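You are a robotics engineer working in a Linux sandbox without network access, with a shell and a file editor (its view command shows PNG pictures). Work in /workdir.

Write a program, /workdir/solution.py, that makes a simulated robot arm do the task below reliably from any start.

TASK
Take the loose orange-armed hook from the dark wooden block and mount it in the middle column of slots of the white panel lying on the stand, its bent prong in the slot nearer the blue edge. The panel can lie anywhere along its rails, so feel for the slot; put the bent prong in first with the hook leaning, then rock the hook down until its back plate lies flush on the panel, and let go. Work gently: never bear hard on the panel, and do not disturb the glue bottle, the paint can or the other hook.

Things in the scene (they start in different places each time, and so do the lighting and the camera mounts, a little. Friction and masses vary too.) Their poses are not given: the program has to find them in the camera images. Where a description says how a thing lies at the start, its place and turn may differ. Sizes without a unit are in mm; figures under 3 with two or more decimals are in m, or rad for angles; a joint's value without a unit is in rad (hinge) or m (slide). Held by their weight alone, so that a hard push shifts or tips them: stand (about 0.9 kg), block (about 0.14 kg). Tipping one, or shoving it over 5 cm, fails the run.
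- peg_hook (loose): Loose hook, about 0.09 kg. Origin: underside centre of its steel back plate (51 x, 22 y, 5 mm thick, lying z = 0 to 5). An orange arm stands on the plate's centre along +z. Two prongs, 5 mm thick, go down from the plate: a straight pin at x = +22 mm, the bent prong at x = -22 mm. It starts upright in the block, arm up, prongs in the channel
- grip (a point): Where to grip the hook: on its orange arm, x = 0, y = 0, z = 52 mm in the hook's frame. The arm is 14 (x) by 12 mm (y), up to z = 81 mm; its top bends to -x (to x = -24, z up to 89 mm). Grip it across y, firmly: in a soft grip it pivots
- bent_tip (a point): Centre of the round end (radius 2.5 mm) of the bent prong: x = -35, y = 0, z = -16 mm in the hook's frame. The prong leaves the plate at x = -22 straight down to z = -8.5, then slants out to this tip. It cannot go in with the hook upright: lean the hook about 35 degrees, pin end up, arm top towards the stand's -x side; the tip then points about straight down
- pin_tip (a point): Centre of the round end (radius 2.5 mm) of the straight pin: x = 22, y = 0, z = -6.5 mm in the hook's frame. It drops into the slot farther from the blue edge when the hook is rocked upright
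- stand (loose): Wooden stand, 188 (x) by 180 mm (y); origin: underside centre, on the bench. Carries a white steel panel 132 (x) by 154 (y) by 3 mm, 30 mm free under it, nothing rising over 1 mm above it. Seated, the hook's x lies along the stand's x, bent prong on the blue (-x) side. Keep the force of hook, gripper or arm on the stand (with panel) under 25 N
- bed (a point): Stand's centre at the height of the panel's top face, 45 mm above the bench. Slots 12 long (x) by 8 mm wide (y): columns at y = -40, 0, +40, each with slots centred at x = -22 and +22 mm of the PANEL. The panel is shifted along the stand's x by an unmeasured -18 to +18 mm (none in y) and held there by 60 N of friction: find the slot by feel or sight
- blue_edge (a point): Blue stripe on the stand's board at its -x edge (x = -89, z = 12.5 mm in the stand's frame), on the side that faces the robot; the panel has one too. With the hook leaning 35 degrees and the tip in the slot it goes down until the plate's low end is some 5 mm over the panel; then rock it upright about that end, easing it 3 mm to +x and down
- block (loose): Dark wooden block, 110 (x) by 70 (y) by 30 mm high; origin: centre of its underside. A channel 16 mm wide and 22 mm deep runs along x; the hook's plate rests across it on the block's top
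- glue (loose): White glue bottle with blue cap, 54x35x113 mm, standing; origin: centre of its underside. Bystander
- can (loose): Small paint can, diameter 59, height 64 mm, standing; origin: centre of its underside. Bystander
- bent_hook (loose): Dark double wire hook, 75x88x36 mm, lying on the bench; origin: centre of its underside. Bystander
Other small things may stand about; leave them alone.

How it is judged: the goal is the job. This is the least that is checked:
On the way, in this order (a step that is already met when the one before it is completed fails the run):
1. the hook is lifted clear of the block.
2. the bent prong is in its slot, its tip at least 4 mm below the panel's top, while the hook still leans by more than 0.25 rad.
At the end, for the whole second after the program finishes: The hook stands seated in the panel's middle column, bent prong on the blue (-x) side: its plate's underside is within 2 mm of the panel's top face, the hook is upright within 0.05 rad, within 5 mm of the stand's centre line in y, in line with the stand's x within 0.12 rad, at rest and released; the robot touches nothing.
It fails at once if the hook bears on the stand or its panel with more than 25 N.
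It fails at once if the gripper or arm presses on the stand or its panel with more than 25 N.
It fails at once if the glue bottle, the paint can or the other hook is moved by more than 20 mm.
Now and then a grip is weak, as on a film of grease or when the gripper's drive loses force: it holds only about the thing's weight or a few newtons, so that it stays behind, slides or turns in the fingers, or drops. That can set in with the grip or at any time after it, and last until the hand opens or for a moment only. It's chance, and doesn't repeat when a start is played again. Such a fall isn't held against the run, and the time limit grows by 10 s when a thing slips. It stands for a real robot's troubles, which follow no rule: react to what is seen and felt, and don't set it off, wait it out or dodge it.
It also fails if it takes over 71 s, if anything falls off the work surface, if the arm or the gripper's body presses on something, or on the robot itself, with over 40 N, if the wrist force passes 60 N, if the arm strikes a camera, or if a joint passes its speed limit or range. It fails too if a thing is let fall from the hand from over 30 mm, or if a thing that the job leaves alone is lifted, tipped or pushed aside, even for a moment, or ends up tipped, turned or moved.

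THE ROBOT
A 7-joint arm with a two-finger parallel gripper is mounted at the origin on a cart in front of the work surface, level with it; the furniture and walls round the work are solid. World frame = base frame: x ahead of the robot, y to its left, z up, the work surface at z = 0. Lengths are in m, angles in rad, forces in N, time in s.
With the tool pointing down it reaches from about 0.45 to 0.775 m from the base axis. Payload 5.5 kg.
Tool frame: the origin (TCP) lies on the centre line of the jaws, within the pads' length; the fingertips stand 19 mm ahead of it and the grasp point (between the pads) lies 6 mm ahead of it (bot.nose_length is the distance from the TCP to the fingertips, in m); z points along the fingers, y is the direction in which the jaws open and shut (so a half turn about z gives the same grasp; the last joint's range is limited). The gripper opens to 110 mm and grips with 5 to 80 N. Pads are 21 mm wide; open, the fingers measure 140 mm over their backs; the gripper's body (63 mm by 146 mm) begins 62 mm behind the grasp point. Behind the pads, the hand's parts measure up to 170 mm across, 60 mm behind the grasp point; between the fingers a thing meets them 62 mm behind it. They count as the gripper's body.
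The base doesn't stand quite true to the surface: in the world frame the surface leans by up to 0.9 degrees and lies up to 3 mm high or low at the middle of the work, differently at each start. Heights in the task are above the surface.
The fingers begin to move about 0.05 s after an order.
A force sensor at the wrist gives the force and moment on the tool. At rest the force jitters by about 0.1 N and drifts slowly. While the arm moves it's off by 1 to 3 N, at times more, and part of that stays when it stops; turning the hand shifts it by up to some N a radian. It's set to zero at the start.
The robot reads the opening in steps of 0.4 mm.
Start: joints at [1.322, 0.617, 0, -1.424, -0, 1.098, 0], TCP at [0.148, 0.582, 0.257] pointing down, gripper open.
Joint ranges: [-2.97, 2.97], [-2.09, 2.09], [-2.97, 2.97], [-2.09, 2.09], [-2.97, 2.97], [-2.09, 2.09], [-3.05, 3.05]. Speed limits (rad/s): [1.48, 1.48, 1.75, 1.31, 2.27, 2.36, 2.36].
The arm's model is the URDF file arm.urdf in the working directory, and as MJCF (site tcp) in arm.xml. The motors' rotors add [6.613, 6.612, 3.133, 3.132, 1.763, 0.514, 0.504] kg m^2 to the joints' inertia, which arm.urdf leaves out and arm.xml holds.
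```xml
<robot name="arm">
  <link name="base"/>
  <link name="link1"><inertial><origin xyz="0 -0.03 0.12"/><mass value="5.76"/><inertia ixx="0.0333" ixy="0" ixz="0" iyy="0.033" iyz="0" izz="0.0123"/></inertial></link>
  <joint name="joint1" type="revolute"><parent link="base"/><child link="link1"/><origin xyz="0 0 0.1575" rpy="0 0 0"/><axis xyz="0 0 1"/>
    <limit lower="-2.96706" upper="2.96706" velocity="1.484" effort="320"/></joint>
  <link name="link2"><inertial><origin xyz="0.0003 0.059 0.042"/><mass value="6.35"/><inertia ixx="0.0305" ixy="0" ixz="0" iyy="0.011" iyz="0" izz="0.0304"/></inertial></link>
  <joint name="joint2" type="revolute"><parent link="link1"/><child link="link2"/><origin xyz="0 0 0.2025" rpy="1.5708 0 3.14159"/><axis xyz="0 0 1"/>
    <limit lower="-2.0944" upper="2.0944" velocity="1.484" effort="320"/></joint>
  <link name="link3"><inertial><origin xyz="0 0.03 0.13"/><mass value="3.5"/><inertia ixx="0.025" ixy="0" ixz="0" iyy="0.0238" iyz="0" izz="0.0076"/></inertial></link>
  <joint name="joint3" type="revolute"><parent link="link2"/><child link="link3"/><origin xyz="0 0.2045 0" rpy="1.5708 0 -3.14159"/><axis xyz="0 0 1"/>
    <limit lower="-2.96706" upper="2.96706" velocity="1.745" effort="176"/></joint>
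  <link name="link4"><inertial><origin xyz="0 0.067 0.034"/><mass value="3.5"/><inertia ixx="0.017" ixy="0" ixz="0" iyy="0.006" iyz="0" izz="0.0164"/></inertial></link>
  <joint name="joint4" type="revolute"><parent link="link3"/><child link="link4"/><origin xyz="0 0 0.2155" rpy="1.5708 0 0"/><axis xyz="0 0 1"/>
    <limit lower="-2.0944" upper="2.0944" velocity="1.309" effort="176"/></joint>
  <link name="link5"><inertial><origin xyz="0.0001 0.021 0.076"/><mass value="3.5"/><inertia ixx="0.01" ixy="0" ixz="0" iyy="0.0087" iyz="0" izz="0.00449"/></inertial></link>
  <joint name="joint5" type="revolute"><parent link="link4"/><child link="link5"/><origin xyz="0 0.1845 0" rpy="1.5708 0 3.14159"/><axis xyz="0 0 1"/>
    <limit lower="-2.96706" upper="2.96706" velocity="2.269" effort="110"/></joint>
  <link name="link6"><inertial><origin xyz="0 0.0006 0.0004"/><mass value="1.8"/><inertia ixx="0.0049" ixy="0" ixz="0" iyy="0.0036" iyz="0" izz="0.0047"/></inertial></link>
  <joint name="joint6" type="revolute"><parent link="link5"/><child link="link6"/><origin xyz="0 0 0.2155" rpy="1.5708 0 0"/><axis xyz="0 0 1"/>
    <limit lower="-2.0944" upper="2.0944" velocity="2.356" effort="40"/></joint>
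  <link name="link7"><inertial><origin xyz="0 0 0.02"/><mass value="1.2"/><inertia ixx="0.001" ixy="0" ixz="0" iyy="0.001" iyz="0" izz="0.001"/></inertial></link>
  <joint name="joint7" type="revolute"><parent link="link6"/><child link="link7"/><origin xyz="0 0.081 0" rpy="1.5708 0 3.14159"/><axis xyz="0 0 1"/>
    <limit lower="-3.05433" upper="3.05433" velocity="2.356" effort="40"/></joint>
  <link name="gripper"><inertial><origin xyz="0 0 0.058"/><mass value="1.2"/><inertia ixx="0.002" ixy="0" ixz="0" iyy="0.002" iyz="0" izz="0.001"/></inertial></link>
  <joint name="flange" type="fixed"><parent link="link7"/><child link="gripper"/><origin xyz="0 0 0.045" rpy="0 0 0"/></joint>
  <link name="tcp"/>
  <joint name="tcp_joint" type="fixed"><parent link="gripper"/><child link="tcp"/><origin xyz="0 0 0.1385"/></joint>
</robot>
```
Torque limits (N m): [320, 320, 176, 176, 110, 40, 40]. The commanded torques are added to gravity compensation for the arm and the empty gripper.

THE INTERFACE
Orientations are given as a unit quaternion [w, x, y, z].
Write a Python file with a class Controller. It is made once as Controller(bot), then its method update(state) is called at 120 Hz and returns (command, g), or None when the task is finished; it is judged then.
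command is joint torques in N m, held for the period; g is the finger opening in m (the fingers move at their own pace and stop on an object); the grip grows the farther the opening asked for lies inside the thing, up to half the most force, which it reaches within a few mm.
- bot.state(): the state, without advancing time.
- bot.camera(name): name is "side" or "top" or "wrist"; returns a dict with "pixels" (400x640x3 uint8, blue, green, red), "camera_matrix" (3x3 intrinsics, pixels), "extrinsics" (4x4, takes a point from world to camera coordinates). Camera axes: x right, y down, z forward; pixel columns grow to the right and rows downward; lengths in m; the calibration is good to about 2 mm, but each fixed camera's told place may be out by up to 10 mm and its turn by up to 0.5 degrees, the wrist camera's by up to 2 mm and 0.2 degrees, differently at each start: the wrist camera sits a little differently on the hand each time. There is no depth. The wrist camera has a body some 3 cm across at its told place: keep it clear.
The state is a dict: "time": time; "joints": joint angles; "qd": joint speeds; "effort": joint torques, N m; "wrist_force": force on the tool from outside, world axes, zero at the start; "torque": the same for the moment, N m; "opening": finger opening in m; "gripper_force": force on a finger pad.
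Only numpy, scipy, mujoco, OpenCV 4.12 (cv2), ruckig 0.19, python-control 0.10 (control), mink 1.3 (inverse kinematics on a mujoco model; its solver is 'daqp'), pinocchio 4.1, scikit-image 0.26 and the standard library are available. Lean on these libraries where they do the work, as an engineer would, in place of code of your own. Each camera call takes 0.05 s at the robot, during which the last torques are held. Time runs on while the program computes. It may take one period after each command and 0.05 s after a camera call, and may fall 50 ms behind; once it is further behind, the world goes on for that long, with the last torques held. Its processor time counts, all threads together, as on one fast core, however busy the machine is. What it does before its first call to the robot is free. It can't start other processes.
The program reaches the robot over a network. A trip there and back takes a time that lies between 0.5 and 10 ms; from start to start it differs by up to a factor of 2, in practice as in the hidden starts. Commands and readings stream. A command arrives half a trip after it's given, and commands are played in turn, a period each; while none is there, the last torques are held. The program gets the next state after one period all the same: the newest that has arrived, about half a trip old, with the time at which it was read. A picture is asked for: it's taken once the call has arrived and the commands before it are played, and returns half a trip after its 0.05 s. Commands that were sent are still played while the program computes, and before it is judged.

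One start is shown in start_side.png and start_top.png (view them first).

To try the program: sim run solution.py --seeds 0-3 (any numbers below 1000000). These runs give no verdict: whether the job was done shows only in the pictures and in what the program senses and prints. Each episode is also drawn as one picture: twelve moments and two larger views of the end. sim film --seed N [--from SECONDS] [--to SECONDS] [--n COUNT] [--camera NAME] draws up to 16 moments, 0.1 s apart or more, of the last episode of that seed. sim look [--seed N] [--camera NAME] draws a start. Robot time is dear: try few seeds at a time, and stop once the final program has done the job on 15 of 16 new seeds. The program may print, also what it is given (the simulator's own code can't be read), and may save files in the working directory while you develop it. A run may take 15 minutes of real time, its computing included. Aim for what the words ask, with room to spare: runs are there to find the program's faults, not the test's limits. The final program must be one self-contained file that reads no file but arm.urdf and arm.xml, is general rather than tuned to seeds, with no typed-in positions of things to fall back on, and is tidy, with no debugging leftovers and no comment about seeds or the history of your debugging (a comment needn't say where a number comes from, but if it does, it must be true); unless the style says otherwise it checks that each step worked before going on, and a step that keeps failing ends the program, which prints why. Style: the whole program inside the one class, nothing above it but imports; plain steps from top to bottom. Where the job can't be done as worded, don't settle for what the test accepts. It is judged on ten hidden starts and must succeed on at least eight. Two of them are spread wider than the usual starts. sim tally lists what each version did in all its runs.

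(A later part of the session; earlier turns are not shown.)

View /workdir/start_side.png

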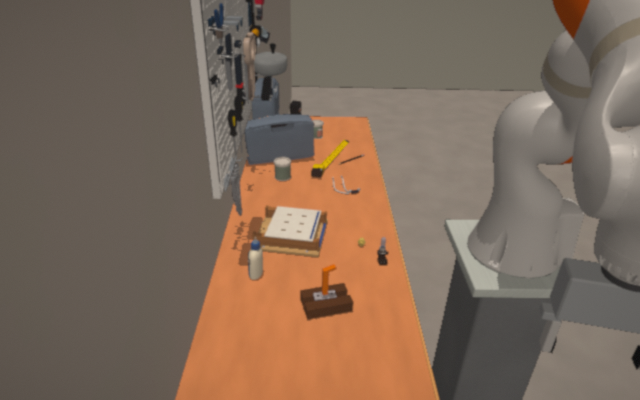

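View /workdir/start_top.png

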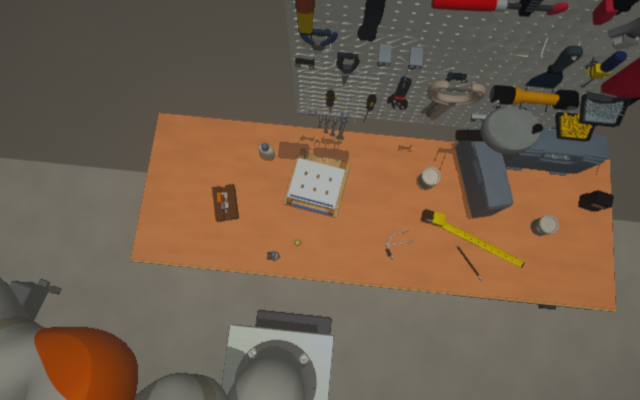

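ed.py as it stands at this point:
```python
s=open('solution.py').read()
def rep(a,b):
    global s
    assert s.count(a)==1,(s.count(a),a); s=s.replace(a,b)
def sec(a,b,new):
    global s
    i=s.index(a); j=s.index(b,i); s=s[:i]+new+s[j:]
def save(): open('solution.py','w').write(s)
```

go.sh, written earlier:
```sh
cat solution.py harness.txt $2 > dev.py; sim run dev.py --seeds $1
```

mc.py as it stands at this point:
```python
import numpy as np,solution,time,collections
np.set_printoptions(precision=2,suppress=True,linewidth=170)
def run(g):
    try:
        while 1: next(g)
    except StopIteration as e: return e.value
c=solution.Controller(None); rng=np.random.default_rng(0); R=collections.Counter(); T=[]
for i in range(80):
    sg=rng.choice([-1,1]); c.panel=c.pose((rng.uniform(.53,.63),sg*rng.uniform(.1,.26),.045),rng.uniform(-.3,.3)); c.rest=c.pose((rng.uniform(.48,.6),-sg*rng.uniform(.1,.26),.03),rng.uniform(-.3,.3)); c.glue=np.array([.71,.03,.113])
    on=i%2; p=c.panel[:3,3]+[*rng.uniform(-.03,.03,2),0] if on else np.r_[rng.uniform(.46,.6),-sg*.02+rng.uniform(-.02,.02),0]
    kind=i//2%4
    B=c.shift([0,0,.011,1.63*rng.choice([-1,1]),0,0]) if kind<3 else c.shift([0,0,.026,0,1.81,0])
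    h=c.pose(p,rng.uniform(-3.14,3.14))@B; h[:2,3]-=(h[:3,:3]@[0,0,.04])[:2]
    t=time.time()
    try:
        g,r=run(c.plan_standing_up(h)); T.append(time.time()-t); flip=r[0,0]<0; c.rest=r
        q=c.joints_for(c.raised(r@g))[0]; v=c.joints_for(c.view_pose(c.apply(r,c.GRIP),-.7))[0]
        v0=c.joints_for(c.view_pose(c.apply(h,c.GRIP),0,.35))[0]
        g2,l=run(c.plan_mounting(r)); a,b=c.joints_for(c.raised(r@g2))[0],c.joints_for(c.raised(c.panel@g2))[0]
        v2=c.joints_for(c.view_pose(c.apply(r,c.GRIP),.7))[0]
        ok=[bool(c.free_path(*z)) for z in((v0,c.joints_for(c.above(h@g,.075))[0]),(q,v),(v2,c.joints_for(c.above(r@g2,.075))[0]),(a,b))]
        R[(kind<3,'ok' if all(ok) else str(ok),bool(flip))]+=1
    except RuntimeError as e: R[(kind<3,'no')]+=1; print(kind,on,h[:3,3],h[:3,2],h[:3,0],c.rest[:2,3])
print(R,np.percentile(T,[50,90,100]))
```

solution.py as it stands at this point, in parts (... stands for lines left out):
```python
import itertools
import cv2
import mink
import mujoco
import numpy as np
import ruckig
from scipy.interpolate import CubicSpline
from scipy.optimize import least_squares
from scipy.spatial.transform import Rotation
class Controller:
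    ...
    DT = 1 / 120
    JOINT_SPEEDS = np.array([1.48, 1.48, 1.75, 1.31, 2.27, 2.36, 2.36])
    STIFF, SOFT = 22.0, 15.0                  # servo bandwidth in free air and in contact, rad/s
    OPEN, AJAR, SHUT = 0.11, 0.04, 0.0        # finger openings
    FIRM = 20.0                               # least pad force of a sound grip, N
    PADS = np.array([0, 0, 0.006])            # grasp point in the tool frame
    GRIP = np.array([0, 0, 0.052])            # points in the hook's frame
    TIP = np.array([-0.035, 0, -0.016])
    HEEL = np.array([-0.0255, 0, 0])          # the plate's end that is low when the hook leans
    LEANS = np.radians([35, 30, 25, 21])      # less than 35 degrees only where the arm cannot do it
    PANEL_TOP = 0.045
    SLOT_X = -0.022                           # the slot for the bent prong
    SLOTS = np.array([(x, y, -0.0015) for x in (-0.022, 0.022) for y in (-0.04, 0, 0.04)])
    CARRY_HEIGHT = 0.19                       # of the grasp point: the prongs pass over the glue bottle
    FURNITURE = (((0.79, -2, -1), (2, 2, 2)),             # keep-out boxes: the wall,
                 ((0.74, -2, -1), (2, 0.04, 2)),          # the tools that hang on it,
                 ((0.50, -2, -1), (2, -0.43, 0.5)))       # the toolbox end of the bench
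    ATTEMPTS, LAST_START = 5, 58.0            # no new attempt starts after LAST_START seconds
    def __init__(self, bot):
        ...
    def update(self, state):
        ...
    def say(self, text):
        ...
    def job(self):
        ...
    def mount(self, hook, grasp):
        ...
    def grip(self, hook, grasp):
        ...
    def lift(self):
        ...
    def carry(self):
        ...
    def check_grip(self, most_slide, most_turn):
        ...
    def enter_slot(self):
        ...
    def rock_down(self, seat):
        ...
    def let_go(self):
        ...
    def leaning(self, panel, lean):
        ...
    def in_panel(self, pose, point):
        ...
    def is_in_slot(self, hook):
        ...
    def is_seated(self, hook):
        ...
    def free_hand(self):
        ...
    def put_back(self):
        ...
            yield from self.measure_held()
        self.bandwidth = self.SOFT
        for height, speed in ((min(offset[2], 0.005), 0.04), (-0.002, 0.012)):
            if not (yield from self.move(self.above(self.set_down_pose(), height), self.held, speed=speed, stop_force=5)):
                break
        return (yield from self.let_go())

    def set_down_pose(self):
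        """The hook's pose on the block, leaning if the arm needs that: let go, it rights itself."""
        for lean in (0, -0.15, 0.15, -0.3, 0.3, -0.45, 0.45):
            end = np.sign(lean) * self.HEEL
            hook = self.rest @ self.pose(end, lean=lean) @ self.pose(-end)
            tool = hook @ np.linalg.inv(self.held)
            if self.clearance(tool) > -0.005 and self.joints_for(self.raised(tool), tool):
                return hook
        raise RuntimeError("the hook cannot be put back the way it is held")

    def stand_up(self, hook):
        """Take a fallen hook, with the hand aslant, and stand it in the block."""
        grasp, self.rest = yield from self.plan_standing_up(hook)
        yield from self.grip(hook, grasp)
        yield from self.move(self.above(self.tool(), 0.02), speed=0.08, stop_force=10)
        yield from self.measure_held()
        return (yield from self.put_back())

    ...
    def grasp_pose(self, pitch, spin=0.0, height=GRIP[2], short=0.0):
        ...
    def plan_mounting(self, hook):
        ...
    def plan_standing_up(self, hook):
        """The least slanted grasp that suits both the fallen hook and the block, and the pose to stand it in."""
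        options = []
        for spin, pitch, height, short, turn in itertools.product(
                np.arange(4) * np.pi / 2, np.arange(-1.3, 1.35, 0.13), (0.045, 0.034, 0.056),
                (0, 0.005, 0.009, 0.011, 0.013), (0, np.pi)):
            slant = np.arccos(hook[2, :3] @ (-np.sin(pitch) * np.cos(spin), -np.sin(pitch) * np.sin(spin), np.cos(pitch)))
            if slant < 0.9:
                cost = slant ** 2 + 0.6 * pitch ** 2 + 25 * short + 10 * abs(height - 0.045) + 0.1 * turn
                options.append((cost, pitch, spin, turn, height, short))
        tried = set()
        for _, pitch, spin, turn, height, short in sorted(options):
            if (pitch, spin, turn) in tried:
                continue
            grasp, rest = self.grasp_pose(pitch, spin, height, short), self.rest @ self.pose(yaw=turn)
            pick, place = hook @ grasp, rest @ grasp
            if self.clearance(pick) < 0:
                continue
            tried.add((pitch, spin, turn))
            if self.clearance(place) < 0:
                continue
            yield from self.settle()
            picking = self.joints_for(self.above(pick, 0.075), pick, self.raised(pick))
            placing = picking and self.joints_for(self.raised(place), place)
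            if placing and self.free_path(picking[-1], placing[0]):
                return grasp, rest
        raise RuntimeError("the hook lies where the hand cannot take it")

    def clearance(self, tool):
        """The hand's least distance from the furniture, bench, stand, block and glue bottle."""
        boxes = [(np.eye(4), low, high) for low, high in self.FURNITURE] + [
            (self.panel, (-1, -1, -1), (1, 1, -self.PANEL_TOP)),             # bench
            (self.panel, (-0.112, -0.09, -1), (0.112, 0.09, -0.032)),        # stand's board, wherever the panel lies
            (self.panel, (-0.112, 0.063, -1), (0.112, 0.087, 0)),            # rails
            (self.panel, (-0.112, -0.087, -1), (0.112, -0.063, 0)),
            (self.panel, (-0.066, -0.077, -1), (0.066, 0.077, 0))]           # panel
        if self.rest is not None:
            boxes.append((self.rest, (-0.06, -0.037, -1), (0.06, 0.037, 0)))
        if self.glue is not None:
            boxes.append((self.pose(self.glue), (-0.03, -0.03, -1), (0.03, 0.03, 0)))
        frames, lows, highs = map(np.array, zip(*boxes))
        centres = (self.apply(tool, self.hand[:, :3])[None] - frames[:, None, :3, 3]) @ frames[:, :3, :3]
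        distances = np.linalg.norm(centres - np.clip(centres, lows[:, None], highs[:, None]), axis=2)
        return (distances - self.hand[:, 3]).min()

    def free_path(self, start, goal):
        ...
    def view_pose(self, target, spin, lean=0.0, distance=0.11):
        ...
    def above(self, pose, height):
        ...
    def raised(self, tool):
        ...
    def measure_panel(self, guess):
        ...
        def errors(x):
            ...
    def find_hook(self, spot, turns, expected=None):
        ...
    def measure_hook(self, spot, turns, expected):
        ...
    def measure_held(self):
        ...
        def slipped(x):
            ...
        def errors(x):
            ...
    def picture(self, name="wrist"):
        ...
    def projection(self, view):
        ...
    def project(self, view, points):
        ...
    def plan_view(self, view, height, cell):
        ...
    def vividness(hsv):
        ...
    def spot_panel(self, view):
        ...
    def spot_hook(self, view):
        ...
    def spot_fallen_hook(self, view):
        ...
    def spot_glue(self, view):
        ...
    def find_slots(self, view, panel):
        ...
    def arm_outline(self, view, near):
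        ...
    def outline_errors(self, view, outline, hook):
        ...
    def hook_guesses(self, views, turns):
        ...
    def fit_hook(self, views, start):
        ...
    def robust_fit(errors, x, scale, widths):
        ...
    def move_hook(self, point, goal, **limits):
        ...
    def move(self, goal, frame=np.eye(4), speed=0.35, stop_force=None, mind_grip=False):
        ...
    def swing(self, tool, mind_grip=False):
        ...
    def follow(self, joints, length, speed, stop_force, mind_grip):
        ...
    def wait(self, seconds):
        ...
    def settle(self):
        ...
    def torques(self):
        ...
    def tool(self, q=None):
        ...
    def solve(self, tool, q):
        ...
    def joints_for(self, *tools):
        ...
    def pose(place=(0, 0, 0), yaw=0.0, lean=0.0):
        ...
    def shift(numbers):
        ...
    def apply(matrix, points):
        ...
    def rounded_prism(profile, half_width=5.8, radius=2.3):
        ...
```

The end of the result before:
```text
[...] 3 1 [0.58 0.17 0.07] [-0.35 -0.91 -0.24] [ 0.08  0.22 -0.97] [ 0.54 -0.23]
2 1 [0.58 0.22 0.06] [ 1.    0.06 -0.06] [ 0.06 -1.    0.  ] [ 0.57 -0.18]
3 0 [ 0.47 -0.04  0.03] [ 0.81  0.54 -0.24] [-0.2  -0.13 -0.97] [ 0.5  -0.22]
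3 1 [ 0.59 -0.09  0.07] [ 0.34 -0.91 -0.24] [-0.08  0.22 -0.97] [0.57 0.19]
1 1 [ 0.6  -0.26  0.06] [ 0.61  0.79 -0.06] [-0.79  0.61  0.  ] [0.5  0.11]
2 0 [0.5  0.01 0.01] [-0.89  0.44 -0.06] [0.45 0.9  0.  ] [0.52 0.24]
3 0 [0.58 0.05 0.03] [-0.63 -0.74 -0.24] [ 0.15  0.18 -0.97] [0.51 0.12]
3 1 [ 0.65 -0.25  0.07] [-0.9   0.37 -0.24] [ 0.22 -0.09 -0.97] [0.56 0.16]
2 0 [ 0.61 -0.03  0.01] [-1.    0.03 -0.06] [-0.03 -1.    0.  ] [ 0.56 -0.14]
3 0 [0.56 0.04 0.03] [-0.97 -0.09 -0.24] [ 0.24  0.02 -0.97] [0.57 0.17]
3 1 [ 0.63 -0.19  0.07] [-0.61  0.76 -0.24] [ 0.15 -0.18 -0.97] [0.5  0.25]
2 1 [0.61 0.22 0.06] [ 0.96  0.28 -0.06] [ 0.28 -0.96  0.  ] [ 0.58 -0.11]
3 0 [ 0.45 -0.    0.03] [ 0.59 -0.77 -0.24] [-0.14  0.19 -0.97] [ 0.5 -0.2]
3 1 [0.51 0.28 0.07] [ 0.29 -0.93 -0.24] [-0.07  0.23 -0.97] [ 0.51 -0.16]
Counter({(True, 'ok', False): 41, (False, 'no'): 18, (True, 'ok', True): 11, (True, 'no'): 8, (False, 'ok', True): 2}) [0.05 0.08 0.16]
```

```bash
cd /workdir; python - <<'E'
from ed import *
sec("    def set_down_pose","    def stand_up",'''    def set_down_pose(self):
        hook = self.plan_setting_down(self.rest, np.linalg.inv(self.held), least_gap=-0.005)
        if hook is None:
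            raise RuntimeError("the hook cannot be put back the way it is held")
        return hook

''')
sec("            pick, place = hook @ grasp, rest @ grasp","                return grasp, rest",'''            pick = hook @ grasp
            if self.clearance(pick) < 0:
                continue
            tried.add((pitch, spin, turn))
            yield from self.settle()
            picking = self.joints_for(self.above(pick, 0.075), pick, self.raised(pick))
            standing = self.plan_setting_down(rest, grasp) if picking else None
            if standing is not None and self.free_path(picking[-1], self.joints_for(self.raised(standing @ grasp))[0]):
''')
rep("    def clearance(",'''    def plan_setting_down(self, rest, grasp, least_gap=0.0):
        """The hook's pose on the block, or None. It leans if the arm needs that: let go, it rights itself."""
        for lean in (0, -0.15, 0.15, -0.3, 0.3, -0.45, 0.45):
            end = np.sign(lean) * self.HEEL
            hook = rest @ self.pose(end, lean=lean) @ self.pose(-end)
            if self.clearance(hook @ grasp) > least_gap and self.joints_for(self.raised(hook @ grasp), hook @ grasp):
                return hook
        return None

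    def clearance(''')
rep("if slant < 0.9:","if slant < 1.0:")
save()
E
sed -i 's/c.raised(r@g))/c.raised(c.plan_setting_down(r,g)@g))/' mc.py; python mc.py | tail -8
sed -i 's/k=int(s.tag,16);/k=int(s.tag,16)+(s.tag in("277b","b5cf"));/' drop.txt
sh go.sh 10,12,13,19 drop.txt | grep -v drawn
```

```text
0 0 [0.51 0.05 0.01] [-0.88 -0.47 -0.06] [ 0.47 -0.88  0.  ] [0.55 0.18]
2 1 [0.58 0.22 0.06] [ 1.    0.06 -0.06] [ 0.06 -1.    0.  ] [ 0.57 -0.18]
1 1 [ 0.6  -0.26  0.06] [ 0.61  0.79 -0.06] [-0.79  0.61  0.  ] [0.5  0.11]
2 0 [0.5  0.01 0.01] [-0.89  0.44 -0.06] [0.45 0.9  0.  ] [0.52 0.24]
2 0 [ 0.61 -0.03  0.01] [-1.    0.03 -0.06] [-0.03 -1.    0.  ] [ 0.56 -0.14]
3 0 [0.56 0.04 0.03] [-0.97 -0.09 -0.24] [ 0.24  0.02 -0.97] [0.57 0.17]
2 1 [0.61 0.22 0.06] [ 0.96  0.28 -0.06] [ 0.28 -0.96  0.  ] [ 0.58 -0.11]
Counter({(True, 'ok', False): 46, (False, 'ok', False): 15, (True, 'no'): 8, (True, 'ok', True): 6, (False, 'ok', True): 3, (False, 'no'): 2}) [0.06 0.18 0.56]
seed 10: ran (77.48 s, 0.91 s of it while the program computed)
  peaks (forces smoothed over 0.04 s; joint_speed as a share of its limit): {'wrist_N': 4.14, 'joint_speed': 0.65}
  printed:
    tag bf57
      9.4 s    hook [ 491.1 -252.    30.7    0.2    0.4   13.1] rel [ -70.6 -374.3  -14.9    0.     0.    25.1] miss 0.17
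     10.0 s    grasp [-0.1  0.  -1. ] [0. 1. 0.] panel [637.6  99.6  45.6   0.1   0.4 -11.9] glue None lean 0.6108652381980153
     14.5 s  TEST lay down on panel
     19.1 s  TEST drop
     19.3 s  the hook is out of the fingers
     19.9 s  searching for the hook
     25.6 s    hook [629.3  80.8  57.7 -91.9  20.7 -17.6] rel [ -4.4 -20.1  12.1 -93.2  10.7  -8.8] miss 0.19
     25.9 s    grasp [ 0.    0.92 -0.39] [ 1. -0.  0.] panel [637.6  99.6  45.6   0.1   0.4 -11.9] glue None lean None
     31.0 s    held moved [-0.  -1.2 -0.8 -5.7  0.  -0. ] gf 40.0
     42.9 s    hook [ 491.8 -254.7   30.9   -1.2    0.2 -167.6] rel [ -69.4 -376.7  -14.7   -0.7   -0.1 -155.7] miss 0.26
     43.5 s    grasp [-0.1  0.  -1. ] [0. 1. 0.] panel [637.6  99.6  45.6   0.1   0.4 -11.9] glue None lean 0.6108652381980153
     48.2 s  the grip went weak
     54.5 s    hook [ 490.9 -252.3   30.7   -1.1    0.3 -167.2] rel [ -70.7 -374.6  -14.9   -0.6   -0.1 -155.3] miss 0.20
     55.2 s    grasp [-0.1  0.  -1. ] [0. 1. 0.] panel [637.6  99.6  45.6   0.1   0.4 -11.9] glue None lean 0.6108652381980153
     76.0 s    hook [637.9  99.8  45.9   0.3   0.5 -11.6] rel [0.2 0.3 0.3 0.1 0.1 0.4] miss 0.14
     76.0 s  the hook is seated
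seed 12: ran (65.43 s, 0.85 s of it while the program computed)
  peaks (forces smoothed over 0.04 s; joint_speed as a share of its limit): {'wrist_N': 4.46, 'joint_speed': 0.65}
  printed:
    tag 277b
      9.6 s    hook [520.  289.6  28.   -0.3  -0.5 -14.1] rel [-163.2  359.   -15.8   -0.    -0.2   -3.1] miss 0.20
     10.3 s    grasp [-0.14  0.   -0.99] [0. 1. 0.] panel [611.5 -94.   46.4  -0.3  -0.3 -11. ] glue [0.73 0.03 0.11] lean 0.6108652381980153
     15.7 s  TEST lay down on bench
     20.3 s  TEST drop
     20.5 s  the hook is out of the fingers
     21.1 s  searching for the hook
     26.7 s    hook [556.5 115.2  11.6 -94.2  -8.2  12.2] rel [-94.2 194.9 -33.3 -93.1 -17.1  20.8] miss 0.26
     26.8 s    grasp [ 0.    0.92 -0.39] [ 1. -0.  0.] panel [611.5 -94.   46.4  -0.3  -0.3 -11. ] glue [0.73 0.03 0.11] lean None
     43.7 s    hook [520.6 290.8  27.7  -0.2  -0.6 -17.4] rel [-162.9  360.3  -16.1    0.    -0.2   -6.3] miss 0.17
     44.6 s    grasp [-0.14  0.   -0.99] [0. 1. 0.] panel [611.5 -94.   46.4  -0.3  -0.3 -11. ] glue [0.73 0.03 0.11] lean 0.6108652381980153
     64.0 s    hook [612.3 -93.9  46.5  -0.3  -0.7 -11.1] rel [ 0.8  0.2  0.2  0.  -0.3 -0.1] miss 0.09
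     64.0 s  the hook is seated
seed 13: ran (63.35 s, 0.84 s of it while the program computed)
  peaks (forces smoothed over 0.04 s; joint_speed as a share of its limit): {'wrist_N': 4.12, 'joint_speed': 0.65}
  printed:
    tag 7a5d
     10.1 s    hook [598.1 247.6  31.    0.3   0.3 -17.8] rel [-39.5 510.2 -14.5   0.1  -0.   -9.6] miss 0.18
     10.3 s    grasp [-0.18  0.   -0.98] [0. 1. 0.] panel [ 564.5 -263.    43.7    0.2    0.3   -8.2] glue [ 0.71 -0.03  0.11] lean 0.6108652381980153
     13.9 s  the grip went weak
     19.2 s    hook [598.2 247.6  30.9   0.1   0.3 -17.7] rel [-39.4 510.1 -14.7  -0.1  -0.   -9.6] miss 0.14
     19.6 s    grasp [-0.18  0.   -0.98] [0. 1. 0.] panel [ 564.5 -263.    43.7    0.2    0.3   -8.2] glue [ 0.71 -0.03  0.11] lean 0.6108652381980153
     23.2 s  the grip went weak
     28.4 s    hook [598.1 247.7  31.    0.1   0.4 -17.8] rel [-39.5 510.2 -14.6  -0.1   0.   -9.6] miss 0.17
     28.8 s    grasp [-0.18  0.   -0.98] [0. 1. 0.] panel [ 564.5 -263.    43.7    0.2    0.3   -8.2] glue [ 0.71 -0.03  0.11] lean 0.6108652381980153
     34.1 s  TEST lay down on panel
     39.0 s  TEST drop
     39.2 s  the hook is out of the fingers
     39.8 s  searching for the hook
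     45.4 s    hook [ 556.3 -280.    56.3  -92.6   17.8  -15.3] rel [ -5.8 -18.   12.6 -93.6  10.8  -9.3] miss 0.25
     45.5 s    grasp [ 0.    0.92 -0.39] [ 1. -0.  0.] panel [ 564.5 -263.    43.7    0.2    0.3   -8.2] glue [ 0.71 -0.03  0.11] lean None
     50.4 s    held moved [ -0.   -2.6  -0.3 -11.2   0.   -0. ] gf 40.0
     62.0 s    hook [599.7 252.   30.1  10.1  -1.5 -17.6] rel [-38.5 514.7 -15.5  10.   -1.1  -9.4] miss 0.22
     62.0 s  giving up: the hook is not seated and there is no time for another attempt
seed 19: ran (64.07 s, 1.12 s of it while the program computed)
  peaks (forces smoothed over 0.04 s; joint_speed as a share of its limit): {'wrist_N': 39.86, 'joint_speed': 0.65}
  printed:
    tag b5cf
      9.2 s    hook [ 562.3 -196.7   29.4    0.3   -0.5   12.9] rel [  58.7 -389.5  -14.7   -0.    -0.1   26.7] miss 0.20
      9.2 s    grasp [-0.1  0.  -1. ] [0. 1. 0.] panel [597.7 195.5  47.    0.4  -0.3 -13.7] glue [0.71 0.02 0.11] lean 0.6108652381980153
     13.8 s  TEST lay down on bench
     18.4 s  TEST drop
     18.6 s  the hook is out of the fingers
     19.2 s  searching for the hook
     24.9 s    hook [577.2 -10.4  12.8  94.   -1.4  -1.4] rel [  28.8 -205.2  -32.6   93.2   10.1    8.9] miss 0.27
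     25.0 s    grasp [-0.   -0.92 -0.39] [-1.  0.  0.] panel [597.7 195.5  47.    0.4  -0.3 -13.7] glue [0.71 0.02 0.11] lean None
     27.8 s  the hand met something on its way to the hook
     29.2 s  searching for the hook
     35.7 s    hook [577.1 -10.4  11.9  93.1  -0.9  -1.7] rel [  28.7 -205.1  -33.5   92.2   10.5    8.5] miss 0.27
     35.8 s    grasp [-0.   -0.92 -0.39] [-1.  0.  0.] panel [597.7 195.5  47.    0.4  -0.3 -13.7] glue [0.71 0.02 0.11] lean None
     38.6 s  the hand met something on its way to the hook
     39.3 s  searching for the hook
     46.0 s    hook [577.  -10.3  12.1  93.3   0.4  -2.6] rel [  28.6 -205.1  -33.3   92.2   11.8    7.6] miss 0.21
     46.1 s    grasp [-0.   -0.86 -0.51] [-1.  0.  0.] panel [597.7 195.5  47.    0.4  -0.3 -13.7] glue [0.71 0.02 0.11] lean None
     55.7 s    held moved [ 0.   2.5 -0.2  6.1 -0.   0. ] gf 39.9
     62.6 s    hook [ 563.5 -200.1   28.3   -9.9   -2.1   13.9] rel [  60.6 -392.5  -15.7  -10.1   -2.9   27.6] miss 0.19
     62.6 s  giving up: the hook is not seated and there is no time for another attempt
4 run
```

```bash
cd /workdir; python - <<'E'
import pickle,cv2,numpy as np
o=[]
for t,ts in (('b5cf',(20,24,44,50,55,62)),('7a5d',(45,50,54,55.5,60,62)),('bf57',(25,31,35))):
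    S=pickle.load(open(f'd/{t}.pkl','rb'))['shots']; T=np.array([v['t'] for v in S]); print(T.round(1)); o+=[S[abs(T-x).argmin()]['pixels'] for x in ts]
cv2.imwrite('m.png',np.vstack([np.hstack(o[k:k+3]) for k in range(0,15,3)]))
E
sim film --seed 19 --from 27 --to 28 --n 4 --camera wrist
```

View /workdir/m.png

```text
[ 0.2  3.   4.2  5.5  7.3  9.1 12.9 18.6 20.3 21.6 23.3 24.6 31.3 32.6
 34.3 35.6 41.5 42.8 44.5 45.8 51.  54.6 55.7 60.8 62.6]
[ 0.2  3.7  4.9  6.2  8.2 10.  14.1 17.4 19.2 23.4 26.6 28.4 33.2 39.2
 41.  42.2 44.  45.3 50.4 53.8 55.  60.3 62. ]
[ 0.2  3.2  4.4  5.7  7.5  9.2 13.6 19.3 21.  22.3 24.  25.4 31.  34.7
 35.8 41.1 42.9 48.4 52.8 54.5 60.8 63.8 65.6 69.2 74.2 76. ]
picture: /workdir/pics/part_1_19.png
```

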